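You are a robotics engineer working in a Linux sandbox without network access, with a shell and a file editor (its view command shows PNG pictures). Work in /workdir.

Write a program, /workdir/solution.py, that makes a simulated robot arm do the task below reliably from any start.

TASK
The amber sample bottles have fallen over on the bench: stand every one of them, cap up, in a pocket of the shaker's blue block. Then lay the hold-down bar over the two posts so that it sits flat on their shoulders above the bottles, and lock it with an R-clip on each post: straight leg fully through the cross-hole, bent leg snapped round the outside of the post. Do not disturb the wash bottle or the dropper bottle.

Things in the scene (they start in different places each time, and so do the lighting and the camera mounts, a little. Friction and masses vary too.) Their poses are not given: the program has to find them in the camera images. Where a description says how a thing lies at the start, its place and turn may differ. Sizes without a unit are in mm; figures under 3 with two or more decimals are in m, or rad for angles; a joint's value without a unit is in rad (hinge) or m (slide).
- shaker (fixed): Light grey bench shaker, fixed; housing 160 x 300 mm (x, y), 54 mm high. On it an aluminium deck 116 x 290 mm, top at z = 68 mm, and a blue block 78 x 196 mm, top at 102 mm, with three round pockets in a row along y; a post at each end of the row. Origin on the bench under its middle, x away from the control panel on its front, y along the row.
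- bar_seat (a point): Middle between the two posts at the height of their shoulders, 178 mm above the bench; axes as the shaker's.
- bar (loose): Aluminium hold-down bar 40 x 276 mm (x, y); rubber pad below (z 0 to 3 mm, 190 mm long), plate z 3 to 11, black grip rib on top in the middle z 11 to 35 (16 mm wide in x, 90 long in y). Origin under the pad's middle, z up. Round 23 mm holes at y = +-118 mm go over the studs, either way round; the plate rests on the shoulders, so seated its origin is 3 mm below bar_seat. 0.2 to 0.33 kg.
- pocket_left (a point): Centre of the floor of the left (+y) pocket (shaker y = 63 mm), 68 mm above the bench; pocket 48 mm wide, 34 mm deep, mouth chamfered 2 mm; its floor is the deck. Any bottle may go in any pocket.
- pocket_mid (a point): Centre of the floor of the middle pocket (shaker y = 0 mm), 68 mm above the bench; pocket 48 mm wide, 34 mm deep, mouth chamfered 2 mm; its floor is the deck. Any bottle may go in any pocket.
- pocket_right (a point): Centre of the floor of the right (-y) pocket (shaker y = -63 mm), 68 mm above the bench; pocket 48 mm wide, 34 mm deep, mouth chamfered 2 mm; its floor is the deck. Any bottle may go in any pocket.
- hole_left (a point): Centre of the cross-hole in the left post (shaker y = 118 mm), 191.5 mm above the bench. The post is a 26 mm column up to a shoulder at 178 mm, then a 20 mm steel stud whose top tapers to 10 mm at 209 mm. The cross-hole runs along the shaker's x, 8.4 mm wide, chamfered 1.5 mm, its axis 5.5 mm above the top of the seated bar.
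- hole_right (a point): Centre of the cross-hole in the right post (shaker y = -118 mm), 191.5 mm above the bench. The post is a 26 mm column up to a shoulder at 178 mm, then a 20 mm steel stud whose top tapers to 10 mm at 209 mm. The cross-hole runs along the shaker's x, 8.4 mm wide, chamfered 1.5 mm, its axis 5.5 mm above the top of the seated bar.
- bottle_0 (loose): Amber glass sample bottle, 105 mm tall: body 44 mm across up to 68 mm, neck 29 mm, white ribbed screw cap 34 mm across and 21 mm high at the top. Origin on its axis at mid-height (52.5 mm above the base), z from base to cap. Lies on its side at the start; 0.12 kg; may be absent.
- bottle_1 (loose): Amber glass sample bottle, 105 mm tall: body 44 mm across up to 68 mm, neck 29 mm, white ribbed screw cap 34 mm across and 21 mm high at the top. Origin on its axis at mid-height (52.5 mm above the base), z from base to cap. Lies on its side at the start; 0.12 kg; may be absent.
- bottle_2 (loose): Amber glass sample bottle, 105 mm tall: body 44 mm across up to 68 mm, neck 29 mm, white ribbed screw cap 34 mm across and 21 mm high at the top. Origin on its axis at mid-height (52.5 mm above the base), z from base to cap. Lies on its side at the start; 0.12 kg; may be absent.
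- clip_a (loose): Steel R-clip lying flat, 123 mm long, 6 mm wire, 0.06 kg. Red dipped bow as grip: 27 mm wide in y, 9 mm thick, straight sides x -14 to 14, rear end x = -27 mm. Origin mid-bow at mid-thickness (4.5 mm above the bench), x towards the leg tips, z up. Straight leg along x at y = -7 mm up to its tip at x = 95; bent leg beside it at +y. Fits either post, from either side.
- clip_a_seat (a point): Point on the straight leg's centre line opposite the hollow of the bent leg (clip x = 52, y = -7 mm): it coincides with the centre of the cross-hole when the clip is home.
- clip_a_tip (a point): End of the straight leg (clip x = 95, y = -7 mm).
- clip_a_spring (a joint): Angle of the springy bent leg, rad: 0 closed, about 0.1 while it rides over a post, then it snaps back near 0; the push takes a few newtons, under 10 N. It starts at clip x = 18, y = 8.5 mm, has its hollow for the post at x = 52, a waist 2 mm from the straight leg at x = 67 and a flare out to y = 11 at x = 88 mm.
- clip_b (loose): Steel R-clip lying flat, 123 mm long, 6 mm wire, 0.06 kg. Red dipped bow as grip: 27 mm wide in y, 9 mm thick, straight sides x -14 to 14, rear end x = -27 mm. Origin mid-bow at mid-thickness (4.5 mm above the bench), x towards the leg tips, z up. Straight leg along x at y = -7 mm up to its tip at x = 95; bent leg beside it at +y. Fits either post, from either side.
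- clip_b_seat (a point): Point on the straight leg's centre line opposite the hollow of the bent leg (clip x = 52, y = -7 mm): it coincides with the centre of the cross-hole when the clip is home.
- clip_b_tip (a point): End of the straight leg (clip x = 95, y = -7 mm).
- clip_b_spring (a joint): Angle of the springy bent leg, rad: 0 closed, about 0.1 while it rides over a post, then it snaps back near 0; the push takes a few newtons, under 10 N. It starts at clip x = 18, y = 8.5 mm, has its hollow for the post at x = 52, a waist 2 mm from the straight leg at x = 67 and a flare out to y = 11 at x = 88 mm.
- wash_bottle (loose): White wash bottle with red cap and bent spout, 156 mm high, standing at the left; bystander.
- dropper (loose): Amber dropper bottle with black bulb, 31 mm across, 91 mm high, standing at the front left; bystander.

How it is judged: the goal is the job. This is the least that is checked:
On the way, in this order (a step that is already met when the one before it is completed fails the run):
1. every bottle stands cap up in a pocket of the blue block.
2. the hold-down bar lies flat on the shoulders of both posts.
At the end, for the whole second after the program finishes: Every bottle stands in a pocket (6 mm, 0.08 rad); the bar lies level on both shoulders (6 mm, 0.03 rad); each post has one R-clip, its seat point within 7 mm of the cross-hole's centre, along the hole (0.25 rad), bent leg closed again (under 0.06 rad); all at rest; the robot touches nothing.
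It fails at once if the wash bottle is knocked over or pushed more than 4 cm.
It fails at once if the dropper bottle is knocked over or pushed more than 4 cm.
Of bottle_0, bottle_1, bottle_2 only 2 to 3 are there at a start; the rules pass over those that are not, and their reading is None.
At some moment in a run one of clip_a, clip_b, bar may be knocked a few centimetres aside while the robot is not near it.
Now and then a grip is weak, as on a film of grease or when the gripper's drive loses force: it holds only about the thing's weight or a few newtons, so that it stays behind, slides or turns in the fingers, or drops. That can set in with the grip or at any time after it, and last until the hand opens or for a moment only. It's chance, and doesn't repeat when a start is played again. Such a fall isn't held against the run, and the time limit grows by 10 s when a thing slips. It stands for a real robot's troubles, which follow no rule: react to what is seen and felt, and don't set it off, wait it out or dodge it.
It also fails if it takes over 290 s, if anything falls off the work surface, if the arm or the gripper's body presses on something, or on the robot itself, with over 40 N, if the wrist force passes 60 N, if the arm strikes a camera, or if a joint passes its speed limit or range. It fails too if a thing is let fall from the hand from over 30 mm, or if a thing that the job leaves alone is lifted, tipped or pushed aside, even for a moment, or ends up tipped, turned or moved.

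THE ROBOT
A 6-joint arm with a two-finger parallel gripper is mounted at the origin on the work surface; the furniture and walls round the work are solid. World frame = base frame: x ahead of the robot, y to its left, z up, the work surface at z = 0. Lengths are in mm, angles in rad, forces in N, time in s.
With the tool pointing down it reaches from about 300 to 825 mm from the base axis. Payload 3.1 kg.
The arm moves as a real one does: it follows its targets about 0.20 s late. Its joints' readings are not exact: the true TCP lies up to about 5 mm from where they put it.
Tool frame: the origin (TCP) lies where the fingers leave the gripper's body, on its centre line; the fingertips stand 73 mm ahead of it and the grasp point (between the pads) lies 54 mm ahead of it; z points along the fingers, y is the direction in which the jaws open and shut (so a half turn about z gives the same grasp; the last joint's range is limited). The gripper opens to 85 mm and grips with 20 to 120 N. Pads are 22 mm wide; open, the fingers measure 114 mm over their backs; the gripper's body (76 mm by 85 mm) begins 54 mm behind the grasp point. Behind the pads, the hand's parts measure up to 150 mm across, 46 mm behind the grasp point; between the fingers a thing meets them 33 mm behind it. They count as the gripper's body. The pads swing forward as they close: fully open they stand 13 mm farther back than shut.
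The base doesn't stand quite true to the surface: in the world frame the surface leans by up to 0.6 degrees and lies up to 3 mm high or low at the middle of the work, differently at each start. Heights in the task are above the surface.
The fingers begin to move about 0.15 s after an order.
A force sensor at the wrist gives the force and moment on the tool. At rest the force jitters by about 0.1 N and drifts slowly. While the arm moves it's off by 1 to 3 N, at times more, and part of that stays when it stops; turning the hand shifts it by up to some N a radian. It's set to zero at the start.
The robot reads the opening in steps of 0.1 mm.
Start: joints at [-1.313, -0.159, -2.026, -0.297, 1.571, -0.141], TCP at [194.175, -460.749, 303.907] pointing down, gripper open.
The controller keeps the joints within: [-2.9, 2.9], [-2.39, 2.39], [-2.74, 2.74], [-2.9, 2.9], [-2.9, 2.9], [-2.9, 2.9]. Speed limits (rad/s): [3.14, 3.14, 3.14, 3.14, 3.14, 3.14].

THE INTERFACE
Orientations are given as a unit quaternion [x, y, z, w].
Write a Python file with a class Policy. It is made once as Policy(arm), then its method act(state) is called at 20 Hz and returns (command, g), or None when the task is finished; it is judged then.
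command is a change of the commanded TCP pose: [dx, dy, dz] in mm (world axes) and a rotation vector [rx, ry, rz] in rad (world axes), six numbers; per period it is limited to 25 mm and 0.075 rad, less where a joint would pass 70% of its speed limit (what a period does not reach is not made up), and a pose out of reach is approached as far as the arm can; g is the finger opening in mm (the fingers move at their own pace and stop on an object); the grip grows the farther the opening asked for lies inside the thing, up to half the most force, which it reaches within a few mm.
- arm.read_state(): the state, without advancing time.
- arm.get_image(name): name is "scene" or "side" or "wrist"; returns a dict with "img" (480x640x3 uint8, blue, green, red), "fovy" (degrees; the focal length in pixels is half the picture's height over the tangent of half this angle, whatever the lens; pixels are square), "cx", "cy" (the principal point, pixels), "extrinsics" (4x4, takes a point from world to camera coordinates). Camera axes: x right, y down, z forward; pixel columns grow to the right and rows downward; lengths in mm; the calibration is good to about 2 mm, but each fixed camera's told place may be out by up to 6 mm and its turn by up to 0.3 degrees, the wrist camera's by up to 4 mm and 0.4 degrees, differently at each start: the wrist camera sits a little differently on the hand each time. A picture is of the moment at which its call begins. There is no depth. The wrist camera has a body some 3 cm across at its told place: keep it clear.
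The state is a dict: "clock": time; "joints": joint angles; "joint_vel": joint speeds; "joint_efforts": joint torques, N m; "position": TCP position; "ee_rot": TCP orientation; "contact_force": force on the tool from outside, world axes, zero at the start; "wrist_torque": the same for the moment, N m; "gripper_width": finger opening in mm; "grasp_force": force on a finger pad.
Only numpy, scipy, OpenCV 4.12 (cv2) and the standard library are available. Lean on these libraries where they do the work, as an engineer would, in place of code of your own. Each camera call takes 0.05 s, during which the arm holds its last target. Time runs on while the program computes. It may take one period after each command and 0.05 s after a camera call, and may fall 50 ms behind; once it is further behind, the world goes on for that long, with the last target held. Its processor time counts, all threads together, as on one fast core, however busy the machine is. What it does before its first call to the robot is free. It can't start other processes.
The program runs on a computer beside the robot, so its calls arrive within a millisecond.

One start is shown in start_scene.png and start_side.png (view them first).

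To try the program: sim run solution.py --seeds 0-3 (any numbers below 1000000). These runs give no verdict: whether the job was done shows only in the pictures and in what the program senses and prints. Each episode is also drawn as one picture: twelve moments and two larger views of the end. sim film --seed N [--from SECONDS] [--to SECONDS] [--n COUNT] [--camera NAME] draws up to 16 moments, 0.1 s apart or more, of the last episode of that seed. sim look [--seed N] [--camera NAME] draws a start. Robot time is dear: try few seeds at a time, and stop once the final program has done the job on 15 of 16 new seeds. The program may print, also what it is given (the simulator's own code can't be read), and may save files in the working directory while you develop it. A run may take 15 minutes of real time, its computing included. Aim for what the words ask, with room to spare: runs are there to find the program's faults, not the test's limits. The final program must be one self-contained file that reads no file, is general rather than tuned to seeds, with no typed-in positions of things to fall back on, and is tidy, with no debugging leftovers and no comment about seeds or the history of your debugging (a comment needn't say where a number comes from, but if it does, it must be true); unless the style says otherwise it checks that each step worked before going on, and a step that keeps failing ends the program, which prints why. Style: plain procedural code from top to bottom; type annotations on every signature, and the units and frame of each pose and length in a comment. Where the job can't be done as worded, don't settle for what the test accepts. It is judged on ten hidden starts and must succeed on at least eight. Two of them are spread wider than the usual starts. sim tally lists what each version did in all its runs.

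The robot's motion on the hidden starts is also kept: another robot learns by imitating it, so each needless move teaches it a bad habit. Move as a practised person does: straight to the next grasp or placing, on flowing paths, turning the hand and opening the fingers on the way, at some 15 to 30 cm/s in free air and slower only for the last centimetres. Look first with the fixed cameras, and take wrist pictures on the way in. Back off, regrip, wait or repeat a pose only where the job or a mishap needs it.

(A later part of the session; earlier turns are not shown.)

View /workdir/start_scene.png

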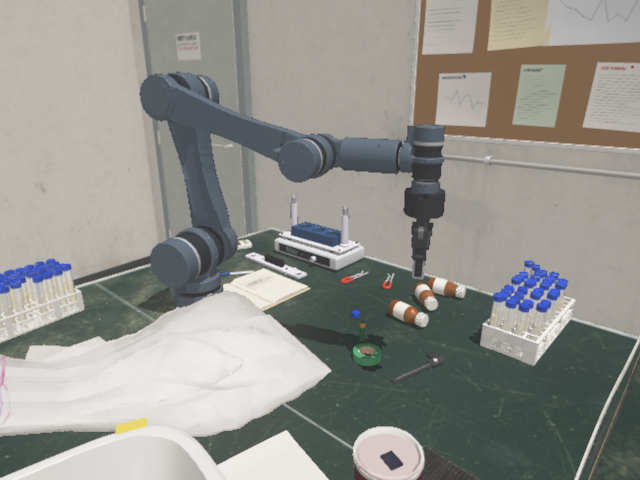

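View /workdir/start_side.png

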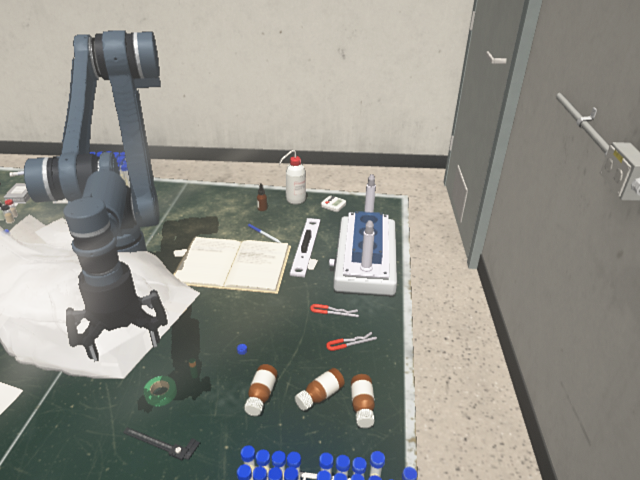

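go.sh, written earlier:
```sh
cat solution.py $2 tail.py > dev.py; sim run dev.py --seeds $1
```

```bash
cd /workdir && wc -l solution.py && sed -n 1,520p solution.py
```

```bash
cd /workdir && sed -n 520,1000p solution.py
```

```bash
cd /workdir && sed -n '1000,$p' solution.py
```

```bash
cd /workdir && cat go.sh tail.py rep.py dbg.py u.py t7.py; ls d | head -80; sim tally
```

```text
1478 solution.py
"""Load the shaker: stand the bottles in its block, lay the bar on its posts and lock it with two R-clips.

Lengths are in mm, angles in rad, forces in N and times in s throughout.
A "pose" is a 4x4 matrix from a thing's own frame to the world frame, unless its comment names another frame.
The "hand frame" has the tool's axes and its origin at the grasp point.
A "stance" is the hand's [x, y, z, yaw, tilt, roll]: the grasp point in the world frame, the heading of the
camera's side of the hand, the swing of the fingers from straight down towards that side, and the sideways lean.
A "rod" is a row of two end points and a radius: a capsule that stands in for a thing when room is judged.
"""
from collections.abc import Callable, Generator, Sequence
from dataclasses import dataclass, field, replace
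from typing import Any

import cv2
import numpy as np
from scipy.spatial.distance import cdist
from scipy.spatial.transform import Rotation

cv2.setNumThreads(1)
Array = np.ndarray
Step = Generator[tuple[Array, float], None, Any]  # yields a command and a finger opening (mm) each period
X, Y, Z = np.eye(3)

# The robot.
PERIOD = 0.05  # s
START_STANCE = np.array([194.175, -460.749, 249.907, -1.172, 0.0, 0.0])  # the controller's first target
SHOULDER_HEIGHT, UPPER_ARM, FOREARM, WRIST_LINK = 234.23, 338.05, 356.35, 207.65  # mm, fitted to the readings
SIDE_OFFSET, WRIST_TO_TCP = 70.29, 159.91  # mm, fitted to the readings
TCP_TO_GRASP = 54.0  # mm along the fingers
JOINT_LIMITS = np.array([2.9, 2.39, 2.74, 2.9, 2.9, 2.9]) - 0.12  # rad, with a margin
HAND_BALLS = [(84, 19, -124, 28), (0, 0, -92, 43), (0, 0, -128, 45), (0, 0, -175, 38), (0, 0, -214, 42),
              (0, 0, -255, 40)]  # centre and radius (mm, hand frame): the camera, then the gripper's body and wrist
BASE_ROD = (0, 0, 0, 0, 0, 250, 90)  # mm, world
FARTHEST = 880.0  # mm from the base axis; things are not looked for beyond
FAST = 300.0  # mm/s, peak speed in free air
TRAVEL_Z = 250.0  # mm, world; height of the grasp point at which the fingers clear the posts
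FIRM = 30.0  # N on a pad; a grip with less is weak
TRIES = 5  # of one step before the program ends

# The things, in mm and each in its own frame; a bottle's frame here is at the middle of its base.
POCKET_YS, POST_YS = (63.0, 0.0, -63.0), (118.0, -118.0)
DECK_Z, BLOCK_Z, SHOULDER_Z, HOLE_Z, STUD_Z = 68.0, 102.0, 178.0, 191.5, 209.0
BOTTLE_RADIUS, CAP_MIDDLE = 22.0, 95.0
CLIP_SEAT, CLIP_TIP = np.array([52.0, -7.0, 0.0]), np.array([95.0, -7.0, 0.0])
CLIP_BOW = [(14, 9), (-13.7, 9), (-18.2, 7.8), (-21.5, 4.5), (-22.7, 0), (-21.5, -4.5), (-18.2, -7.8), (-13.7, -9),
            (14, -9)]
CLIP_BENT_LEG = [(19, 8.2), (43, 2), (52.5, 5.9), (67, 0.5), (88, 10.6)]
TUBE_HEIGHT = 128.0  # of the racked test tubes beside the work


class Mishap(Exception):
    """A step didn't work; it may be tried again."""


class Lost(Mishap):
    """A mishap after which the thing has to be looked for."""


class GiveUp(Exception):
    """The job can't go on."""


# ================================================================ geometry

def pose_at(position: Sequence[float] = (0, 0, 0), yaw: float = 0.0, pitch: float = 0.0, roll: float = 0.0) -> Array:
    """Pose from a position (mm) and turns (rad) about z, the new y and the new x."""
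    pose = np.eye(4)
    pose[:3, :3] = Rotation.from_euler("ZYX", [yaw, pitch, roll]).as_matrix()
    pose[:3, 3] = position
    return pose


def carry_points(pose: Array, points: Any) -> Array:
    """Points (mm) of a thing's frame, expressed in the frame that its pose is given in."""
    return np.asarray(points, float) @ pose[:3, :3].T + pose[:3, 3]


def heading(direction: Array) -> float:
    """Angle (rad) of a direction about the vertical."""
    return float(np.arctan2(direction[1], direction[0]))


def wrap(angle: float) -> float:
    """The same angle (rad) within -pi..pi."""
    return (angle + np.pi) % (2 * np.pi) - np.pi


def turn_between(a: Array, b: Array) -> Array:
    """Rotation vector (rad, axes of the frame they are given in) that takes pose a to pose b."""
    return Rotation.from_matrix(b[:3, :3] @ a[:3, :3].T).as_rotvec()


def box_corners(xs: Sequence[float], ys: Sequence[float], zs: Sequence[float]) -> Array:
    """All combinations of the given coordinates (mm), as points."""
    return np.array([(x, y, z) for x in xs for y in ys for z in zs], float)


def ring_points(centre: Sequence[float], radius: float, count: int = 12) -> Array:
    """Points (mm) on a circle about the z direction."""
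    angles = np.linspace(0, 2 * np.pi, count, endpoint=False)
    return np.asarray(centre, float) + radius * np.c_[np.cos(angles), np.sin(angles), 0 * angles]


def fingertip_reach(opening: float) -> float:
    """How far (mm) the fingertips stand ahead of the grasp point at an opening (mm)."""
    return float(np.sqrt(57.15 ** 2 - (opening / 2 - 5.7) ** 2)) - 38.0


# ================================================================ what the things look like
# An edge is a row of a point (mm), the direction along it, the direction out of its colour, and that colour.
# An outline gives the edges that an eye sees; eye and edges are in the thing's own frame.

AMBER, RED, BLUE, PALE, DARK, GREY, TUBE_CAP, SPOT = range(8)  # a spot is merely darker than what is round it


@dataclass
class Shape:
    name: str
    outline: Callable[[Array], Array]
    probes: Array  # rows of a surface point (mm, own frame) and its colour; the first one anchors a search
    rods: Sequence[Sequence[float]]  # mm, own frame
    rest: Array  # pose when it lies on the bench at the origin
    width: float = 0.0  # mm between the pads
    play: Sequence[float] = ()  # how far it may sit off in a sound grip, along (mm) and about (rad) its axes


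def edge_rows(points: Array, along: Array, outward: Array, colour: int) -> Array:
    return np.hstack([*np.broadcast_arrays(points, along, outward), np.full((len(points), 1), colour)])


def line_edges(a: Sequence[float], b: Sequence[float], outward: Array, colour: int, step: float) -> Array:
    """Edges every step (mm) of a straight line from a to b (mm)."""
    start, span = np.asarray(a, float), np.subtract(b, a)
    length = np.linalg.norm(span)
    count = max(int(length / step), 1)
    return edge_rows(start + np.outer((np.arange(count) + 0.5) / count, span), span / length, outward, colour)


def ring_edges(centre: Sequence[float], radius: float, colour: int, count: int) -> Array:
    """Edges of a circle (mm) about z with its colour inside."""
    radial = ring_points((0, 0, 0), 1.0, count)
    return edge_rows(np.asarray(centre) + radius * radial, radial[:, [1, 0, 2]] * (-1, 1, 0), radial, colour)


def facing(edges: Array, eye: Array) -> Array:
    """Whether each edge's outward direction points to the eye's side."""
    return np.sum((eye - edges[:, :3]) * edges[:, 6:9], axis=1) > 0


def sight_crossings(edges: Array, eye: Array, z: float) -> Array:
    """Where (mm, x and y) the lines of sight from the eye to the edges cross the level z (mm)."""
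    return eye[:2] + (edges[:, :2] - eye[:2]) * (z - eye[2]) / (edges[:, 2:3] - eye[2])


def tube_edges(a: Sequence[float], b: Sequence[float], radius: float, eye: Array, colour: int) -> Array:
    """The two sides of a cylinder from a to b (mm), as seen from the eye."""
    axis = line_edges(a, b, Z, colour, 3.0)
    along = axis[0, 3:6]
    toward = eye - axis[0, :3] - along * ((eye - axis[0, :3]) @ along)
    distance = max(np.linalg.norm(toward), radius + 1)
    cos = radius / distance
    across = np.cross(along, toward) / distance * np.sqrt(1 - cos ** 2)
    normals = [toward / distance * cos + side * across for side in (1, -1)]
    return np.vstack([edge_rows(axis[:, :3] + radius * normal, along, normal, colour) for normal in normals])


def rectangle_edges(half_x: float, half_y: float, z: float, colour: int, step: float) -> Array:
    """Edges of a level rectangle (mm) about the origin, short of its corners."""
    x, y = half_x - 2, half_y - 2
    sides = [line_edges((s * half_x, -y, z), (s * half_x, y, z), s * X, colour, step) for s in (1, -1)]
    ends = [line_edges((-x, s * half_y, z), (x, s * half_y, z), s * Y, colour, step / 3) for s in (1, -1)]
    return np.vstack(sides + ends)


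def box_edges(half_x: float, half_y: float, low: float, high: float, eye: Array, colour: int, step: float) -> Array:
    """Silhouette of a box (mm) seen from above: the foot of the walls that face the eye, the top of the others."""
    top, foot = (rectangle_edges(half_x, half_y, z, colour, step) for z in (high, low))
    return np.where(facing(top, eye)[:, None], foot, top)


def bottle_outline(eye: Array) -> Array:
    bands = ((4, 16, 22.0, AMBER), (21, 52, 22.3, PALE), (57, 67, 22.0, AMBER), (87, 102, 17.2, PALE))
    parts = [tube_edges((0, 0, low), (0, 0, high), radius, eye, colour) for low, high, radius, colour in bands]
    rims = ((1.0, 21.4, AMBER, -1, True), (18.0, 22.3, AMBER, 1, False), (54.0, 22.3, AMBER, -1, False),
            (84.5, 17.0, PALE, -1, False), (104.7, 16.3, PALE, 1, True))
    for z, radius, colour, way, is_end in rims:
        ring = ring_edges((0, 0, z), radius, colour, 32)
        if is_end and (eye[2] - z) * way > 0:
            parts.append(ring[~facing(ring, eye)])
        else:
            ring = ring[facing(ring, eye)]
            ring[:, 6:9] = way * Z
            parts.append(ring)
    if eye[2] < 105:
        return np.vstack(parts)
    if np.hypot(eye[0], eye[1]) < 0.45 * (eye[2] - 68):
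        shoulder = ring_edges((0, 0, 67.5), 22.0, AMBER, 32)
        parts.append(shoulder[~facing(shoulder, eye)])
    edges = np.vstack(parts)
    behind_cap = np.any([np.linalg.norm(sight_crossings(edges, eye, z), axis=1) < 17.5 for z in (85, 95, 105)], axis=0)
    return edges[(edges[:, 2] > 80) | ~behind_cap]


def pocketed_outline(eye: Array) -> Array:
    edges = bottle_outline(eye)
    return edges[edges[:, 2] > BLOCK_Z - DECK_Z]


def clip_outline(eye: Array) -> Array:
    parts = [tube_edges((25, -7, 0), (91, -7, 0), 3.0, eye, PALE)]
    for wire, radius, colour in ((CLIP_BOW, 4.5, RED), (CLIP_BENT_LEG[:2], 3.0, PALE), (CLIP_BENT_LEG[3:], 3.0, PALE)):
        parts += [tube_edges((*a, 0), (*b, 0), radius, eye, colour) for a, b in zip(wire, wire[1:])]
    tip = ring_edges((92, -7, 0), 3.0, PALE, 16)
    return np.vstack(parts + [tip[tip[:, 6] > 0.5]])


def bar_outline(eye: Array) -> Array:
    plate = box_edges(20, 138, 3, 11, eye, PALE, 8.0)
    rounding = 4.5  # mm, of the rib's edges
    rib = box_edges(8, 45, 11 + rounding, 35 - rounding, eye, DARK, 4.0)
    sight = eye - rib[:, :3] + rounding * rib[:, 6:9]
    slope = np.arctan2(-np.sum(sight * rib[:, 6:9], axis=1), sight[:, 2])[:, None]
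    rib[:, :3] = eye - sight + rounding * (np.cos(slope) * rib[:, 6:9] + np.sin(slope) * Z)
    parts = [plate[~facing(plate, eye * (0.5, 0.5, 1))], rib]
    for side in (1, -1):
        hole = ring_edges((0, side * 118, 11), 11.5, SPOT, 16)
        parts += [hole[facing(hole, eye)], ring_edges((0, side * 62, 11.5), 4.0, SPOT, 12)]
    return np.vstack(parts)


def shaker_outline(eye: Array) -> Array:
    parts = [box_edges(39, 98, DECK_Z, BLOCK_Z, eye, BLUE, 5.0)]
    for y in POCKET_YS:
        for z, other_z in ((DECK_Z, BLOCK_Z - 2), (BLOCK_Z - 2, DECK_Z)):
            rim = ring_edges((0, y, z), 24.0, BLUE, 24)
            rim[:, 6:9] *= -1
            parts.append(rim[np.linalg.norm(sight_crossings(rim, eye, other_z) - (0, y), axis=1) < 23])
    parts += [ring_edges(screw, 4.0, SPOT, 10) for screw in box_corners((48, -48), (135, -135), (DECK_Z + 1,))]
    return np.vstack(parts)


def pad_edges(opening: float) -> Array:
    """Edges (hand frame) of the grey side faces of the two finger pads at an opening (mm)."""
    end, inner, outer = fingertip_reach(opening) - 4.8, opening / 2 + 1.25, opening / 2 + 6.7
    parts = []
    for s in (1, -1):
        parts += [line_edges((11, s * inner, end - 2), (11, s * inner, end - 28), -s * Y, GREY, 2.0),
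                  line_edges((11, s * outer, end - 2), (11, s * outer, end - 28), s * Y, GREY, 2.0),
                  line_edges((11, s * (inner + 0.8), end), (11, s * (outer - 0.8), end), Z, GREY, 0.4)]
    return np.vstack(parts)


def probe_rows(*groups: tuple[Any, int]) -> Array:
    return np.vstack([np.c_[points, np.full(len(points), colour)] for points, colour in groups])


def bottle_band(heights: Sequence[float], radius: float) -> Array:
    """Points (mm) on a bottle's -x side, which is up when it lies."""
    return np.array([(-radius * np.cos(a), radius * np.sin(a), z) for z in heights for a in (0, 0.6, -0.6)])


BOTTLE = Shape(
    "bottle", bottle_outline,
    probe_rows((bottle_band((63, 58), 22), AMBER), (bottle_band((23, 36, 49), 22), PALE),
               (bottle_band((13, 6), 22), AMBER), (bottle_band((76,), 17), AMBER), (bottle_band((89, 100), 17), PALE)),
    [(0, 0, 15, 0, 0, 66, 22), (0, 0, 80, 0, 0, 92, 18)],
    pose_at((0, 0, BOTTLE_RADIUS), 0, np.pi / 2), 34.0, (1.5, 1.5, 1.5, 0.01, 0.015, 1e-4))
CLIP = Shape(
    "clip", clip_outline,
    probe_rows((box_corners((0, -12, 12), (9, -9), (0,)), RED), ([(-22.5, 0, 0)], RED),
               (box_corners((26, 40, 55, 70, 80, 89), (-7,), (0,)), PALE),
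               ([(28, 6, 0), (52, 5.5, 0), (80, 7, 0), (87, 10, 0)], PALE)),
    [(-22, y, 0, 91, y, 0, 4.5) for y in (9, -9)],
    pose_at((0, 0, 4.5)), 27.0, (2, 1, 0.3, 0.003, 0.003, 0.02))
BAR = Shape(
    "bar", bar_outline,
    probe_rows(([(0, 85, 11)], PALE), ([(0, 25, 33)], DARK), (box_corners((14, -14), (-75, -100, 100, 75), (11,)), PALE),
               (box_corners((0,), (0, -20, 39, -39), (33,)), DARK), (box_corners((0,), (-100, 135, -135), (11,)), PALE),
               (box_corners((15, -15), (53, -53), (11,)), PALE), (box_corners((32, -32), (0, 60, -60), (11,)), DARK)),
    [(x, -132, 6, x, 132, 6, 6) for x in (14, 0, -14)] + [(0, -37, 27, 0, 37, 27, 8)],
    pose_at(), 16.0, (0.7, 2, 1, 0.005, 0.003, 0.005))
SHAKER = Shape(
    "shaker", shaker_outline,
    probe_rows((box_corners((-32, 32), (0, 40, -40, 78, -78), (BLOCK_Z,)), BLUE),
               (box_corners((-54, 54), (0, 80, -80), (83,)), PALE), (box_corners((-22, 22), (92, -92), (BLOCK_Z,)), BLUE),
               (box_corners((-28, 28), (122, -122), (88,)), PALE)),
    [(0, y, low, 0, y, high, radius) for y in POST_YS for low, high, radius in ((60, 172, 13), (180, 199, 10))]
    + [(x, -88, 88, x, 88, 88, 16) for x in (-26, 0, 26)] + [(x, -125, 38, x, 125, 38, 32) for x in (-52, 0, 52)],
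    pose_at())


# ================================================================ finding things in pictures

@dataclass
class View:
    image: Array  # blue, green, red
    lens: Array  # 3x3 camera matrix, pixels
    camera: Array  # pose of the camera
    hidden: Array  # 1 on pixels where something known is in the way
    hand: Array | None = None  # in wrist pictures, the pose of the hand frame


def ramp(value: Array, low: float, high: float) -> Array:
    return np.clip((value - low) / (high - low), 0, 1)


def colour_match(pixels: Array, colour: int) -> Array:
    """How well (0..1) pixels match one of the colours; ratios are used so that shadows matter little."""
    blue, green, red = np.moveaxis(pixels.astype(np.float32), -1, 0)
    total = blue + green + red + 30
    if colour == DARK:
        return ramp(total, 290, 200)
    if colour in (BLUE, TUBE_CAP):
        coolness = (blue - green) / total
        return ramp(coolness, 0.04, 0.10) if colour == BLUE else ramp(coolness, 0.24, 0.30)
    warmth = (red - green) / total
    if colour == PALE:
        return ramp(np.minimum(blue, red), 60, 120) * ramp(warmth, 0.11, 0.06)
    if colour == GREY:
        return ramp(red, 35, 55) * ramp(warmth, -0.05, -0.02)
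    redness = ramp((green - blue) / np.maximum(red - blue, 1), 0.27, 0.17)
    if colour == AMBER:
        return ramp(warmth, 0.06, 0.12) * (1 - redness)
    return ramp(warmth, 0.12, 0.22) * redness


def project(view: View, points: Array) -> Array:
    """Pixels (column, row) of world points (mm)."""
    rays = (points - view.camera[:3, 3]) @ (view.camera[:3, :3] @ view.lens.T)
    return rays[..., :2] / np.maximum(rays[..., 2:], 1.0)


def back_project(view: View, pixels: Array, height: float) -> Array:
    """World points (mm) at a height (mm) that the pixels (column, row) look at."""
    rays = np.c_[pixels, np.ones(len(pixels))] @ np.linalg.inv(view.lens).T @ view.camera[:3, :3].T
    eye = view.camera[:3, 3]
    return eye + rays * ((height - eye[2]) / np.minimum(rays[:, 2:], -1e-3))


def in_sight(view: View, pixels: Array) -> Array:
    """Whether each pixel (column, row) lies in the picture and is not hidden."""
    columns, rows = np.clip(np.rint(pixels), 0, (639, 479)).astype(int).T
    return (columns > 2) & (columns < 637) & (rows > 2) & (rows < 477) & (view.hidden[rows, columns] == 0)


def masked(view: View, solids: Sequence[Array]) -> View:
    """The view with convex solids, each given by its corners (mm, world), marked as in the way."""
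    hidden = view.hidden.copy()
    for corners in solids:
        cv2.fillConvexPoly(hidden, cv2.convexHull(np.clip(project(view, corners), -4000, 4000).astype(np.int32)), 1)
    return replace(view, hidden=hidden)


def colours_at(view: View, points: Array, colour: int, unseen: float) -> Array:
    """How well the picture shows a colour at world points (mm); `unseen` for those that are out of sight."""
    pixels = project(view, points)
    seen = in_sight(view, pixels)
    columns, rows = np.rint(pixels[seen]).astype(int).T
    match = np.full(len(points), unseen)
    match[seen] = colour_match(view.image[rows, columns], colour)
    return match


def search(view: View, shape: Shape, rest: Array, yaws: Array, grid: float, within: tuple[float, float],
           least: float) -> list[Array]:
    """Rough poses, best first, at which at least the share `least` of a shape's probes show their colour.

    Tried is the pose `rest`, turned about the vertical by the yaws (rad) and moved on a grid (mm) by up to
    `within` (mm, world x and y)."""
    anchor = shape.probes[0, :3]
    steps = [np.arange(-most, most + 1, grid) for most in (*within, 0)]
    spots = carry_points(rest, anchor) + np.stack(np.meshgrid(*steps), -1).reshape(-1, 3)
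    spots = spots[np.hypot(spots[:, 0], spots[:, 1]) < FARTHEST]
    spots = spots[colours_at(view, spots, int(shape.probes[0, 3]), 0.0) > 0.5]
    turns = Rotation.from_rotvec(np.outer(yaws, Z)).as_matrix() @ rest[:3, :3]
    turn = np.repeat(np.arange(len(turns)), len(spots))
    origins = np.tile(spots, (len(turns), 1)) - (turns @ anchor)[turn]
    misses = np.zeros(len(turn))
    for count, probe in enumerate(shape.probes[1:]):
        misses += 1 - colours_at(view, origins + (turns @ probe[:3])[turn], int(probe[3]), 0.6)
        alive = misses < (1 - least) * min(len(shape.probes), 4 + 2 * count)
        turn, origins, misses = turn[alive], origins[alive], misses[alive]
    anchors, found = origins + (turns @ anchor)[turn], []
    while len(misses) and np.isfinite(misses.min()) and len(found) < 8:
        first = misses.argmin()
        same = cdist(anchors, origins[first] + shape.probes[:, :3] @ turns[turn[first]].T).min(axis=1) < 22
        best = same & (misses < misses[first] + 0.5) & (np.cos(yaws[turn] - yaws[turn[first]]) > 0.9)
        pose = pose_at(origins[best].mean(axis=0))
        pose[:3, :3] = Rotation.from_matrix(turns[turn[best]]).mean().as_matrix()
        found.append(pose)
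        misses[same] = np.inf
    return found


def find_edges(view: View, pixels: Array, normals: Array, colours: Array, reach: int) -> Array:
    """Distance (pixels) along each normal to where its colour ends; nan if it doesn't within reach (pixels)."""
    offsets = np.arange(-reach - 3, reach + 4)
    samples = (pixels[:, None] + offsets[None, :, None] * normals[:, None]).astype(np.float32)
    strip = cv2.remap(view.image, samples, None, cv2.INTER_LINEAR, borderMode=cv2.BORDER_REPLICATE).astype(np.float32)
    match = np.zeros(strip.shape[:2], np.float32)
    for colour in np.unique(colours):
        own = strip[colours == colour]
        match[colours == colour] = -2 * np.log(own[..., 1] + 40) if colour == SPOT else colour_match(own, int(colour))
    inside, outside = (match[:, 1:-5] + match[:, 2:-4]) / 2, (match[:, 4:-2] + match[:, 5:-1]) / 2
    drop = np.minimum(inside - outside, 1.0)
    if view.hand is not None and reach <= 6:  # close up, pale on pale still shows as a step in brightness
        step = ramp(np.abs(strip[:, 2:-4, 1] - strip[:, 4:-2, 1]), 8, 30) * ramp(inside, 0.2, 0.6)
        drop = np.where((colours == PALE)[:, None], np.maximum(drop, 0.55 * step), drop)
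    best = np.argmax(drop * (1 - 0.3 * np.abs(offsets[3:-3]) / reach), axis=1)
    rows, window = np.arange(len(pixels)), best[:, None] + np.arange(6)
    change = np.sum(np.diff(strip, axis=1) ** 2, axis=2)[rows[:, None], window] + 1e-3
    distance = np.sum(change * (offsets[window] + 0.5), axis=1) / change.sum(axis=1)
    return np.where(drop[rows, best] > 0.4, distance, np.nan)


def fit(view: View, outline: Callable[[Array], Array], guess: Array, spread: Sequence[float],
        reaches: Sequence[int] = (12, 6, 3, 2)) -> tuple[Array, float]:
    """Pose that lays an outline on the picture's edges, and the share of its visible edges that then match.

    The spread says how far the guessed pose may be out along (mm) and about (rad) the thing's own axes.
    The edges are sought anew in each round, within that round's reach (pixels)."""
    edges = outline(carry_points(np.linalg.inv(guess), view.camera[:3, 3]))
    spread, change, pose, share = np.asarray(spread, float), np.zeros(6), guess, 0.0
    for reach in reaches:
        points, axes = carry_points(pose, edges[:, :3]), pose[:3, :3].T
        pixels = project(view, points)
        along, outward = (project(view, points + 0.1 * edges[:, i:i + 3] @ axes) - pixels for i in (3, 6))
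        normals = along[:, ::-1] * (1, -1) / (np.linalg.norm(along, axis=1, keepdims=True) + 1e-9)
        normals *= np.sign(np.sum(normals * outward, axis=1, keepdims=True))
        seen = np.flatnonzero(in_sight(view, pixels))
        if len(seen) < 12:
            return guess, 0.0
        misses = find_edges(view, pixels[seen], normals[seen], edges[seen, 9], reach)
        used, misses = seen[np.isfinite(misses)], misses[np.isfinite(misses)]
        own = edges[used, :3]
        motions = np.stack([0 * own + axis for axis in (X, Y, Z)] + [np.cross(axis, own) for axis in (X, Y, Z)])
        shifts = (project(view, points[used] + 1e-3 * motions @ axes) - pixels[used]) / 1e-3
        slopes = np.sum(shifts * normals[used], axis=2).T * spread
        step = np.zeros(6)
        for tolerance in (reach, reach / 2, reach / 4, reach / 4):
            weighted = slopes.T / (1 + ((misses - slopes @ step) / tolerance) ** 2) ** 2 / (reach / 2) ** 2
            step = np.linalg.solve(weighted @ slopes + np.eye(6), weighted @ misses - change)
        change = change + step
        pose = guess @ pose_at((change * spread)[:3], *(change * spread)[:2:-1])
        share = np.sum(np.abs(misses - slopes @ step) < 1.2) / len(seen)
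    return pose, float(share)


def best_of(fits: Sequence[tuple[Array, float]]) -> tuple[Array, float]:
    """The pose with the largest share of matching edges, and that share; 0 if there are none."""
    return max(fits, key=lambda pair: pair[1], default=(np.eye(4), 0.0))


# ================================================================ kinematics and room

def hand_pose(stance: Array) -> Array:
    """Pose of the hand frame in a stance."""
    return pose_at(stance[:3], stance[3], -stance[4], stance[5] + np.pi)


def stance_of(hand: Array) -> Array:
    """Stance of a hand pose, its yaw counted so that the last joint stays within half a turn."""
    yaw, pitch, roll = Rotation.from_matrix(hand[:3, :3]).as_euler("ZYX")
    ahead = heading(hand[:3, 3]) - 0.12
    return np.array([*hand[:3, 3], ahead + wrap(yaw - ahead), -pitch, wrap(roll - np.pi)])


def stance_for(pose: Array, held: Array) -> Array:
    """Stance in which a thing that sits at `held` (pose in the hand frame) has a given pose."""
    return stance_of(pose @ np.linalg.inv(held))


def shifted(stance: Array, offset: Array) -> Array:
    """The stance moved by an offset (mm, world axes)."""
    return stance + np.r_[offset, 0, 0, 0]


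def raised(stance: Array, height: float) -> Array:
    """The stance with its grasp point at a height (mm, world)."""
    return np.r_[stance[:2], height, stance[3:]]


def solve_arm(hand: Array) -> tuple[Array, Array]:
    """Joint angles (rad; nan if out of reach) for a hand pose, and the 4th and 5th joints' places (mm, world)."""
    wrist = hand[:3, 3] - (TCP_TO_GRASP + WRIST_TO_TCP) * hand[:3, 2]
    base = heading(wrist) - np.arcsin(SIDE_OFFSET / max(np.hypot(*wrist[:2]), SIDE_OFFSET))
    out, left = np.array([np.cos(base), np.sin(base), 0]), np.array([-np.sin(base), np.cos(base), 0])
    pitch = np.arctan2(-hand[2, 2], hand[:3, 2] @ out)
    link = np.sin(pitch) * out + np.cos(pitch) * Z
    fourth = wrist - WRIST_LINK * link
    radial, rise = fourth @ out, fourth[2] - SHOULDER_HEIGHT
    cos = (radial ** 2 + rise ** 2 - UPPER_ARM ** 2 - FOREARM ** 2) / (2 * UPPER_ARM * FOREARM)
    bend = np.arccos(cos) if abs(cos) < 0.97 else np.nan
    shoulder = np.arctan2(radial, rise) - np.arctan2(FOREARM * np.sin(bend), UPPER_ARM + FOREARM * cos)
    joints = [base, shoulder, -bend, pitch - shoulder - bend, np.arccos(-hand[:3, 2] @ left),
              np.arctan2(-link @ hand[:3, 1], link @ hand[:3, 0])]
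    return np.array(joints), np.array([fourth, wrist])


def rods_of(shape: Shape, pose: Array) -> Array:
    """A shape's rods (mm) in the frame that its pose is given in."""
    rods = np.asarray(shape.rods, float)
    return np.c_[carry_points(pose, rods[:, :3]), carry_points(pose, rods[:, 3:6]), rods[:, 6]]


def finger_balls(opening: float) -> Array:
    """Rows of centre and radius (mm, hand frame) that fill the fingers and their links at an opening (mm)."""
    y, tip = opening / 2, fingertip_reach(opening)
    one = np.array([(7, y + 4, tip - 4, 4), (7, y + 4, tip - 14, 4), (7, y + 4, tip - 25, 4), (0, y + 8, tip - 14, 7),
                    (3, y + 9, tip - 28, 8), (13, y + 7.5, tip - 45, 7), (7, y + 25.5, tip - 51, 7),
                    (7, 0.65 * y + 40, tip - 76, 8), (7, 61, -85, 8)])
    return np.vstack([one * (sx, sy, 1, 1) for sx in (1, -1) for sy in (1, -1)])


def load_balls(shape: Shape, held: Array) -> Array:
    """Rows of centre and radius (mm, hand frame) that fill a thing at `held` (pose in the hand frame)."""
    rods = rods_of(shape, held)
    return np.linspace(rods[:, [0, 1, 2, 6]], rods[:, 3:], 14).reshape(-1, 4)
```

```text

def room_at(stance: Array, balls: Array, rods: Array) -> float:
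    """Least room (mm) in a stance between rods (world) and the hand, camera, wrist or balls (hand frame).

    The bench counts for all but the balls. A stance that the arm can't take has much less than none."""
    hand = hand_pose(stance)
    joints, (fourth, wrist) = solve_arm(hand)
    if not np.all(np.abs(joints) < JOINT_LIMITS):
        return -100.0
    parts = np.vstack([balls, HAND_BALLS])
    centres = np.vstack([carry_points(hand, parts[:, :3]), (fourth + wrist) / 2, fourth])
    radii = np.r_[parts[:, 3], 50, 75]
    spans, offsets = rods[:, 3:6] - rods[:, :3], centres[:, None] - rods[:, :3]
    shares = np.clip(np.sum(offsets * spans, axis=-1) / np.sum(spans ** 2, axis=-1), 0, 1)
    gaps = np.linalg.norm(offsets - shares[..., None] * spans, axis=-1) - rods[:, 6] - radii[:, None]
    return float(min(gaps.min(), (centres[:, 2] - radii)[len(balls):].min() - 10))


# ================================================================ motion
# Smooth strokes, each a change of stance, are added up; one that starts before the last has ended rounds the corner.

Stroke = tuple[Array, float, float]  # change of stance, duration (s), end time (s)


@dataclass
class Grip:
    shape: Shape
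    held: Array  # pose of the thing in the hand frame
    width: float  # mm between the pads
    taken: Array  # stance in which it was gripped


@dataclass
class Robot:
    arm: Any
    state: dict[str, Any] = field(default_factory=dict)
    stance: Array = field(default_factory=START_STANCE.copy)  # as last commanded
    goal: Array = field(default_factory=START_STANCE.copy)  # stance in which the strokes under way end
    strokes: list[Stroke] = field(default_factory=list)
    time: float = 0.0  # s on the strokes' clock
    opening: float = 85.0  # mm, as ordered
    grip: Grip | None = None
    told_mount: Array | None = None  # pose of the wrist camera in the hand frame, as told
    mount: Array | None = None  # the same as measured


def hand_now(robot: Robot) -> Array:
    """Pose of the hand frame by the joints' readings."""
    hand = np.eye(4)
    hand[:3, :3] = Rotation.from_quat(robot.state["ee_rot"]).as_matrix()
    hand[:3, 3] = robot.state["position"] + TCP_TO_GRASP * hand[:3, 2]
    return hand


def stance_at(goal: Array, strokes: Sequence[Stroke], time: float) -> Array:
    """Stance at a time (s) on the way to the goal stance."""
    stance = goal.copy()
    for change, duration, end in strokes:
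        left = min(max(end - time, 0.0) / duration, 1.0)
        stance -= change * left ** 2 * (3 - 2 * left)
    return stance


def time_left(robot: Robot) -> float:
    """Time (s) until the strokes under way have ended."""
    return max((end - robot.time for _, _, end in robot.strokes), default=0.0)


def halt(robot: Robot) -> None:
    robot.strokes, robot.goal = [], robot.stance.copy()


def pull_back(robot: Robot, target: Array) -> Step:
    """Drops the strokes under way and goes to a stance as fast as the controller allows."""
    robot.strokes, robot.goal = [(target - robot.stance, PERIOD, robot.time + PERIOD)], target.copy()
    yield from run_until(robot, 0.0)


def tick(robot: Robot) -> Step:
    """One period of the strokes, slowed where the controller would cut it short; watches for bumps and drops."""
    before = hand_pose(robot.stance)
    joints, lapse = solve_arm(before)[0], PERIOD
    for _ in range(8):
        time = robot.time + lapse
        stance = stance_at(robot.goal, robot.strokes, time)
        after = hand_pose(stance)
        shift = after[:3, 3] - before[:3, 3] - TCP_TO_GRASP * (after[:3, 2] - before[:3, 2])  # mm, of the TCP
        turn = turn_between(before, after)
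        load = np.nanmax([np.linalg.norm(shift) / 23, np.linalg.norm(turn) / 0.072,
                          *np.abs(solve_arm(after)[0] - joints) / 0.098])
        if load <= 1:
            break
        lapse /= 1.03 * load
    robot.time, robot.stance = time, stance
    robot.strokes = [stroke for stroke in robot.strokes if stroke[2] > time]
    yield np.r_[shift, turn], robot.opening
    force = robot.state["contact_force"]
    if np.linalg.norm(force) > 32 and force @ shift < -15:
        yield from pull_back(robot, np.r_[hand_now(robot)[:3, 3] + 8 * force / np.linalg.norm(force), stance[3:]])
        raise Mishap("the hand bumped into something")
    if robot.grip and robot.state["gripper_width"] < robot.grip.width - 5.5:
        grip, robot.grip = robot.grip, None
        if np.linalg.norm(hand_now(robot)[:3, 3] - grip.taken[:3]) < 45:
            raise Mishap(f"the {grip.shape.name} stayed behind")
        raise Lost(f"the {grip.shape.name} slipped out of the fingers")


def stroke_to(robot: Robot, target: Array, speed: float) -> Stroke:
    """The stroke, starting now, from the present goal to a target stance at a peak speed (mm/s)."""
    change = target - robot.goal
    length, angle = np.linalg.norm(change[:3]), np.linalg.norm(change[3:])
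    duration = max(1.5 * length / speed, 1.5 * angle / 1.45, np.sqrt(6 * length / 1500), np.sqrt(angle), 0.15)
    return change, duration, robot.time + duration


def start_stroke(robot: Robot, target: Array, speed: float) -> None:
    """Sets off for a target stance at a peak speed (mm/s), on top of the strokes under way."""
    robot.strokes.append(stroke_to(robot, target, speed))
    robot.goal = target.copy()


def run_until(robot: Robot, lead: float) -> Step:
    """Goes on until the strokes have only `lead` (s) left."""
    while time_left(robot) > lead + 1e-6:
        yield from tick(robot)


def glide(robot: Robot, target: Array, speed: float = FAST, lead: float = 0.0) -> Step:
    """Moves to a stance, and returns `lead` (s) before the end so that the next move can flow out of this one."""
    start_stroke(robot, target, speed)
    yield from run_until(robot, lead)


def cut_corner(robot: Robot, target: Array, rods: Array, speed: float = FAST) -> Step:
    """Sets off for a stance as soon as the rounded corner leaves the hand and its load room among rods (world)."""
    balls = finger_balls(max(robot.opening, robot.state["gripper_width"]))
    if robot.grip:
        balls = np.vstack([balls, load_balls(robot.grip.shape, robot.grip.held)])
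    wanted = min(12.0, *(room_at(stance, balls, rods) - 1 for stance in (robot.goal, target)))
    while robot.strokes:
        strokes = robot.strokes + [stroke_to(robot, target, speed)]
        times = robot.time + time_left(robot) * np.linspace(0.3, 1, 6)
        if all(room_at(stance_at(target, strokes, time), balls, rods) > wanted for time in times):
            break
        yield from tick(robot)
    start_stroke(robot, target, speed)


def catch_up(robot: Robot, within: float | Sequence[float], point: Sequence[float] = (0, 0, 0)) -> Step:
    """Goes on until a point (mm, hand frame) of the lagging hand is near where it is sent.

    `within` says how near (mm): one distance, or one for each world axis."""
    for _ in range(int(time_left(robot) / PERIOD) + 16):
        behind = carry_points(hand_pose(robot.goal), point) - carry_points(hand_now(robot), point)
        if np.linalg.norm(behind / within) < 1:
            return
        yield from tick(robot)


def feel_way(robot: Robot, target: Array, speed: float, limit: float, rest: Array, early: float = 0.6) -> Step:
    """Moves straight to a stance, yielding to side forces, until something resists with more than `limit` (N).

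    `rest` is the wrist force without contact (N, world axes). Returns how far short (mm) the hand was stopped;
    0 if it comes within `early` (mm) unhindered."""
    way = (target[:3] - robot.goal[:3]) / np.linalg.norm(target[:3] - robot.goal[:3])
    start_stroke(robot, target, speed)
    for _ in range(int(time_left(robot) / PERIOD) + 14):
        force, place = robot.state["contact_force"] - rest, hand_now(robot)[:3, 3]
        short, sideways = (robot.goal[:3] - place) @ way, force - way * (force @ way)
        size = np.linalg.norm(sideways)
        if -force @ way > limit or size > 20:
            yield from pull_back(robot, shifted(robot.stance, way * ((place - robot.stance[:3]) @ way)))
            return max(short, 0.1)
        if short < early:
            return 0.0
        if size > 3:
            robot.goal[:3] += sideways * (size - 3) / size * 0.4 * PERIOD
        yield from tick(robot)
    return max(short, 0.1)


def close_on(robot: Robot, width: float) -> Step:
    """Grips a thing of a width (mm); returns whether the fingers hold it firmly."""
    robot.opening, widths = width - 8, []
    while len(widths) < 6 or (abs(widths[-1] - widths[-2]) > 0.25 and len(widths) < 30):
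        yield from tick(robot)
        widths.append(robot.state["gripper_width"])
    return abs(widths[-1] + 1.5 - width) < 3 and robot.state["grasp_force"] > FIRM


def let_go(robot: Robot, opening: float) -> Step:
    """Opens the fingers to a width (mm) and waits until they are nearly there."""
    robot.grip, robot.opening = None, opening
    for _ in range(20):
        if robot.state["gripper_width"] > opening - 8:
            return
        yield from tick(robot)


# ================================================================ looking

@dataclass
class Bench:
    shaker: Array  # pose
    rack: Array  # rods (world) round the racked test tubes
    loose: dict[str, list[Array]] = field(default_factory=dict)  # by name, poses of the things still to be fetched
    filled: list[float] = field(default_factory=list)  # y (mm, shaker frame) of the pockets that hold a bottle
    bar_seated: bool = False
    clipped: list[Array] = field(default_factory=list)  # poses of the clips that are home
    shaker_measured: bool = False  # by the wrist camera


def take_view(robot: Robot, name: str) -> View:
    """A picture: from the wrist with the measured mount and the fingers masked, from the others without haze."""
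    shot = robot.arm.get_image(name)
    focal = 240 / np.tan(np.radians(shot["fovy"]) / 2)
    lens = np.array([[focal, 0, shot["cx"]], [0, focal, shot["cy"]], [0, 0, 1]])
    view = View(shot["img"], lens, np.linalg.inv(shot["extrinsics"]), np.zeros((480, 640), np.uint8))
    if name != "wrist":
        haze = float(np.percentile(view.image[::4, ::4].min(axis=2), 1))
        return replace(view, image=cv2.subtract(view.image, (haze, haze, haze)))
    if robot.mount is None:
        return view
    view.hand = view.camera @ np.linalg.inv(robot.told_mount)
    view.camera = view.hand @ robot.mount
    y, tip = robot.state["gripper_width"] / 2, fingertip_reach(robot.state["gripper_width"])
    links = [box_corners((-21, 21), (s * (y - 3), s * (y + 38)), (tip - 38, tip - 70)) for s in (1, -1)]
    black = cv2.dilate(cv2.inRange(view.image, (0, 0, 0), (40, 40, 40)), np.ones((5, 5), np.uint8))
    view.hidden = masked(view, [carry_points(view.hand, link) for link in links]).hidden & black
    pads = [box_corners((-12, 12), (s * (y - 0.5), s * (y + 13)), (tip - 4, tip - 40)) for s in (1, -1)]
    return masked(view, [carry_points(view.hand, pad) for pad in pads])


def measure_mount(robot: Robot) -> None:
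    """Finds how the wrist camera really sits on the hand from where it sees the finger pads."""
    view, hand, pads = take_view(robot, "wrist"), hand_now(robot), pad_edges(robot.state["gripper_width"])
    seen, share = best_of([fit(view, lambda eye: pads, hand @ pose_at(start), (3, 3, 3, 0.004, 0.004, 0.004),
                               (10, 6, 3, 2)) for start in box_corners((-2.5, 2.5), (-1.5, 1.5), (0,))])
    robot.told_mount = np.linalg.inv(hand) @ view.camera
    robot.mount = np.linalg.inv(seen) @ view.camera if share > 0.6 else robot.told_mount


def survey(view: View, shape: Shape, yaws: Array, grid: float, least: float) -> list[tuple[Array, float]]:
    """Poses and edge shares of the things of a shape that a fixed camera sees resting on the bench within reach.

    They are tried at the yaws (rad) on a grid (mm), and the share `least` of their probes must match."""
    upward = np.abs(shape.rest[2, :3])
    spread = np.r_[15 * (1 - upward) + 0.01, 0.1 * upward + 1e-4]
    found = search(view, shape, pose_at((FARTHEST - 330, 0, 0)) @ shape.rest, yaws, grid, (330, 600), least)
    return [fit(view, shape.outline, pose, spread, (6, 4, 3, 2) if shape is SHAKER else (3, 2)) for pose in found]


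def survey_loose(view: View, bench: Bench, shape: Shape) -> list[Array]:
    """Poses, surest first, of the bottles, the clips or the bar that a fixed camera sees lying on the bench."""
    view = masked(view, [carry_points(bench.shaker, box_corners((-70, 70), (-140, 140), (20, DECK_Z))),
                         carry_points(bench.shaker, box_corners((-30, 30), (-100, 100), (DECK_Z, 175)))])
    if shape is BOTTLE:
        return [pose for pose, share in survey(view, BOTTLE, np.radians(np.arange(0, 360, 10)), 6, 0.85) if share > 0.45]
    if shape is CLIP:
        return [pose for pose, _ in survey(view, CLIP, np.radians(np.arange(0, 360, 4)), 3, 0.8)]
    pose, share = best_of(survey(view, BAR, np.radians(np.arange(-90, 90, 3)), 6, 0.8))
    return [pose] if share > 0.45 else []


def survey_rack(view: View) -> Array:
    """Upright rods (world) at the blue caps of racked test tubes; a single loose cap doesn't count."""
    caps = np.zeros((480, 640), np.uint8)
    caps[::2, ::2] = colour_match(view.image[::2, ::2], TUBE_CAP) > 0.5
    _, labels, stats, _ = cv2.connectedComponentsWithStats(cv2.dilate(caps, np.ones((11, 11), np.uint8)))
    rows, columns = np.nonzero(caps & (stats[labels, cv2.CC_STAT_AREA] > 1500))
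    spots = np.unique(np.round(back_project(view, np.c_[columns, rows], TUBE_HEIGHT)[:, :2] / 12) * 12, axis=0)
    rods = [(x, y, 0, x, y, TUBE_HEIGHT - 4, 8) for x, y in spots if x > 0 and np.hypot(x, y) < FARTHEST]
    return np.reshape(rods, (-1, 7))


def survey_bench(robot: Robot) -> Bench:
    """Finds the shaker, the rack and all loose things with the side camera."""
    view = take_view(robot, "side")
    shaker, share = best_of(survey(view, SHAKER, np.radians(np.arange(-60, 61, 4)), 7, 0.72))
    if share < 0.35:
        raise GiveUp("the shaker is not to be seen")
    bench = Bench(shaker, survey_rack(view))
    for shape, most in ((BOTTLE, len(POCKET_YS)), (BAR, 1), (CLIP, len(POST_YS))):
        bench.loose[shape.name] = survey_loose(view, bench, shape)[:most]
    return bench


def pocket_pose(bench: Bench, y: float) -> Array:
    """Pose of a bottle that stands in the pocket at y (mm, shaker frame)."""
    return bench.shaker @ pose_at((0, y, DECK_Z))


def seat_pose(bench: Bench) -> Array:
    """Pose of the seated bar."""
    return bench.shaker @ pose_at((0, 0, SHOULDER_Z - 3))


def solids_of(shape: Shape, pose: Array) -> list[Array]:
    """Corners (mm, world) of convex solids that cover a bottle, a clip or the bar at a pose."""
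    if shape is BOTTLE:
        solids = [np.vstack([ring_points((0, 0, z), radius) for z in zs]) for radius, zs in ((24, (0, 72)), (19, (72, 106)))]
    elif shape is CLIP:
        solids = [box_corners((-28, 96), (-14, 15), (0,))]
    else:
        solids = [box_corners((-22, 22), (-140, 140), (2, 12)), box_corners((-10, 10), (-47, 47), (11, 36))]
    return [carry_points(pose, solid) for solid in solids]


def measure_shaker(view: View, bench: Bench, grip: Grip) -> None:
    """Improves the shaker's pose from a wrist picture taken with a thing in the hand."""
    view = masked(view, solids_of(grip.shape, view.hand @ grip.held))
    if bench.shaker_measured:
        solids = [solid for y in bench.filled for solid in solids_of(BOTTLE, pocket_pose(bench, y))]
        solids += solids_of(BAR, seat_pose(bench)) if bench.bar_seated else []
        solids += [carry_points(bench.shaker, np.vstack([ring_points((0, y, z), 14) for z in (BLOCK_Z, STUD_Z)]))
                   for y in POST_YS]
        pose, share = fit(masked(view, solids), shaker_outline, bench.shaker, (1.5, 1.5, 0.5, 0.001, 0.001, 0.002), (9, 4, 2))
    else:
        pose, share = fit(view, shaker_outline, bench.shaker, (10, 15, 5, 0.004, 0.004, 0.04), (40, 24, 12, 6, 3, 2))
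    if share > 0.5:
        bench.shaker, bench.shaker_measured = pose, True


def obstacles(bench: Bench) -> Array:
    """Rods (world) of everything known but the thing being fetched, which is not in the bench's lists."""
    rods = [rods_of(SHAKER, bench.shaker), bench.rack, BASE_ROD]
    rods += [rods_of(shape, pose) for shape in (BOTTLE, BAR, CLIP) for pose in bench.loose[shape.name]]
    rods += [rods_of(BOTTLE, pocket_pose(bench, y)) for y in bench.filled]
    rods += [rods_of(BAR, seat_pose(bench))] if bench.bar_seated else []
    return np.vstack(rods + [rods_of(CLIP, pose) for pose in bench.clipped])


def amber_overlap(view: View, pose: Array, amber: Array) -> float:
    """How well (0..1) the picture's amber pixels, given at half size, agree with a bottle at a pose."""
    bands = [(0, 22, 18, 22, 1), (18, 22, 54, 22, 0), (54, 22, 68, 22, 1), (68, 22, 84, 13.5, 1), (84, 17, 105, 17, 0)]
    eye_z = carry_points(np.linalg.inv(pose), view.camera[:3, 3])[2]
    drawn = np.zeros_like(amber)
    for low, low_radius, high, high_radius, is_amber in sorted(bands, key=lambda band: -abs(band[0] + 9 - eye_z)):
        rims = np.vstack([ring_points(Z * low, low_radius, 24), ring_points(Z * high, high_radius, 24)])
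        pixels = np.rint(project(view, carry_points(pose, rims)) / 2).astype(np.int32)
        cv2.fillConvexPoly(drawn, cv2.convexHull(pixels), is_amber)
    drawn &= 1 - view.hidden[::2, ::2]
    return np.count_nonzero(drawn & amber) / max(np.count_nonzero(drawn | amber), 1)


def find_held_bottle(view: View, expected: Array) -> tuple[Array, float]:
    """Pose of the bottle in the hand, near an expected pose, and how well (0..1) the picture agrees with it.

    The cap's edges give its place; how far it has turned between the pads shows in the amber beside the cap."""
    between = masked(replace(view, hidden=0 * view.hidden),
                     [carry_points(view.hand, box_corners((-90, 90), (-23, 23), (-20, 100)))]).hidden
    amber = (colour_match(view.image[::2, ::2], AMBER) > 0.5) & (between & (1 - view.hidden))[::2, ::2]

    def turned(pose: Array, degrees: Sequence[float]) -> tuple[Array, float]:
        poses = [pose @ pose_at(Z * CAP_MIDDLE, 0, pivot) @ pose_at(Z * -CAP_MIDDLE) for pivot in np.radians(degrees)]
        return best_of([(other, amber_overlap(view, other, amber) + 0.04 * (turn == 0))
                        for other, turn in zip(poses, degrees)])

    pose, overlap = turned(fit(view, bottle_outline, expected, BOTTLE.play, (8, 4, 2))[0], (0, 3, -3, 6, -6))
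    if overlap < 0.6:
        for slide in (0, 6, 12):
            other = turned(expected @ pose_at(Z * -slide), range(-100, 101, 8))[0]
            for _ in range(2):
                other = fit(view, bottle_outline, other, (3, 1, 3, 0.01, 0.03, 1e-4), (16, 8, 4, 2))[0]
                other, other_overlap = turned(other, range(-6, 7, 2))
            if other_overlap > overlap + 0.08:
                pose, overlap = other, other_overlap
    return pose, overlap


def find_held(view: View, shape: Shape, expected: Array) -> tuple[Array, float]:
    """Pose of the clip or the bar in the hand, near an expected pose, and the share of its edges that match."""
    held = np.linalg.inv(view.hand) @ expected
    spread = np.multiply(shape.play, (2, 2, 2, 1, 1, 1)) + np.r_[0, 0, 0, 0.08 * np.abs(held[1, :3])]
    pose, share = fit(view, shape.outline, expected, spread, (8, 4, 3, 2))
    if np.linalg.norm(turn_between(expected, pose)) < 0.1:  # smaller turns between the pads can't be told from above
        pose, share = fit(view, shape.outline, expected, shape.play, (8, 4, 2))
    if share < 0.65:
        moves = [pose_at(Z * 14, 0, pivot) @ pose_at(Z * -14) for pivot in np.radians(np.arange(-88, 89, 8))]
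        moves += [pose_at(slide) for slide in box_corners((-14, -7, 0, 7), (0,), (0, 7))]
        other, other_share = best_of([fit(view, shape.outline, view.hand @ move @ held, spread) for move in moves])
        if other_share > share + 0.15:
            pose, share = other, other_share
    return pose, share


def measure_held(view: View, grip: Grip) -> bool:
    """Updates a thing's pose in the hand from a wrist picture; returns whether it has moved much there."""
    shape, expected = grip.shape, view.hand @ grip.held
    pose, agreement = find_held_bottle(view, expected) if shape is BOTTLE else find_held(view, shape, expected)
    if agreement < 0.38:
        raise Mishap(f"the {shape.name} has slipped in the fingers")
    grip.held = np.linalg.inv(view.hand) @ pose
    ends = np.reshape(np.asarray(shape.rods)[:, :6], (-1, 3))
    return np.linalg.norm(carry_points(pose, ends) - carry_points(expected, ends), axis=1).max() > 7


# ================================================================ picking up and putting down

def travel(robot: Robot, bench: Bench, target: Array) -> Step:
    """Sets off for a stance: directly if it is close by, else in an arc over the posts."""
    rods = obstacles(bench)
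    if np.linalg.norm(target[:2] - robot.goal[:2]) > 60 or np.linalg.norm(target[3:] - robot.goal[3:]) > 0.5:
        height = max(TRAVEL_Z + (70 if robot.grip else 0), target[2], robot.goal[2])
        yield from glide(robot, raised(robot.goal, height), lead=0.6)
        yield from cut_corner(robot, raised(target, height), rods)
        yield from run_until(robot, max(0.45 * time_left(robot), 0.5))
    yield from cut_corner(robot, target, rods)


def take_hold(robot: Robot, shape: Shape, pose: Array, held: Array, width: float) -> Step:
    """From just above it, grips a thing at a pose, `width` (mm) across, so that it sits at `held` (hand frame)."""
    if (yield from feel_way(robot, stance_for(pose, held), 90, 12, robot.state["contact_force"], 2.5)):
        yield from glide(robot, shifted(robot.goal, Z * 1.5))
    if not (yield from close_on(robot, width)):
        raise Mishap(f"the fingers got no firm hold of the {shape.name}")
    robot.grip = Grip(shape, np.linalg.inv(hand_now(robot)) @ pose, width, robot.goal.copy())


def sight_loose(view: View, shape: Shape, pose: Array, spread: Array) -> tuple[Array, Array] | None:
    """Pose of the thing that a wrist picture shows nearest to a pose, and the flip (own frame) that this took."""
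    upright = shape is BOTTLE and pose[2, 2] > 0.8
    yaws = np.zeros(1) if upright else np.radians(np.arange(-42, 43, 3))
    choices = []
    for flip in (pose_at(), pose_at(roll=np.pi)) if shape is CLIP else (pose_at(),):
        found = search(view, shape, pose @ flip, yaws, 4, (70, 70), 0.72)
        for other in sorted(found, key=lambda other: np.linalg.norm(other[:3, 3] - pose[:3, 3]))[:3]:
            seen, share = fit(view, shape.outline, other, spread)
            if share > 0.5:
                choices.append((share - np.linalg.norm(seen[:3, 3] - pose[:3, 3]) / 400, seen, flip))
                break
    return max(choices, key=lambda choice: choice[0])[1:] if choices else None


def pick_up(robot: Robot, bench: Bench, shape: Shape, pose: Array, held: Array, width: float) -> Step:
    """Grips the thing seen near a pose, `width` (mm) across, looking again on the way in.

    `held` is the pose that it is to have in the hand frame."""
    on_bench = abs(pose[2, 3] - shape.rest[2, 3]) < 12
    spread = np.r_[6, 6, 6, 0.08 * np.abs(pose[2, :3]) + (0.006 if on_bench else 0.05)]
    standoff = Z * (50 if shape is BOTTLE else 42)  # mm above the grasp at which the fingers are clear of the thing
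    roomy = room_at(stance_for(pose, held), finger_balls(width + 18), obstacles(bench)) > 2
    robot.opening = width + (18 if roomy else 10)
    yield from travel(robot, bench, shifted(stance_for(pose, held), standoff))
    yield from run_until(robot, 0.3)
    sighting = sight_loose(take_view(robot, "wrist"), shape, pose, spread)
    if sighting is None:
        yield from catch_up(robot, 25)
        sighting = sight_loose(take_view(robot, "wrist"), shape, pose, spread)
    if sighting is None:
        raise Lost(f"the {shape.name} is not where it was seen")
    pose, held = sighting[0], held @ sighting[1]
    yield from glide(robot, shifted(stance_for(pose, held), standoff), lead=0.15)
    closer, share = fit(take_view(robot, "wrist"), shape.outline, pose, spread / 3, (8, 4, 2))
    pose = closer if share > 0.5 else pose
    if room_at(stance_for(pose, held), finger_balls(robot.opening), obstacles(bench)) < -12:
        raise Lost(f"the {shape.name} has moved to where the hand has no room")
    yield from glide(robot, shifted(stance_for(pose, held), standoff * 0.6), 200, lead=0.25)
    yield from take_hold(robot, shape, pose, held, width)


def lift(robot: Robot, height: float) -> Step:
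    """Starts to raise the grasp point to a height (mm, world); returns once the thing is off the bench."""
    start_stroke(robot, raised(robot.goal, height), FAST)
    while robot.stance[2] < min(robot.grip.taken[2] + 45, height - 1):
        yield from tick(robot)


def check_grip(robot: Robot) -> None:
    """Makes sure, by feel and by a wrist picture, that a thing just lifted is held firmly and as it was gripped."""
    if robot.state["grasp_force"] < FIRM:
        raise Mishap(f"the grip on the {robot.grip.shape.name} is weak")
    if measure_held(take_view(robot, "wrist"), robot.grip):
        raise Mishap(f"the {robot.grip.shape.name} has slipped in the fingers")


def put_back(robot: Robot, bench: Bench) -> Step:
    """Lays the thing in the hand down where it was taken; one that hangs askew is drawn out flat on the way down."""
    grip = robot.grip
    if np.linalg.norm(robot.goal[:2] - grip.taken[:2]) > 50:
        middle = hand_pose(grip.taken)[:3, :3] @ carry_points(grip.held, grip.shape.probes[:, :3].mean(axis=0))
```

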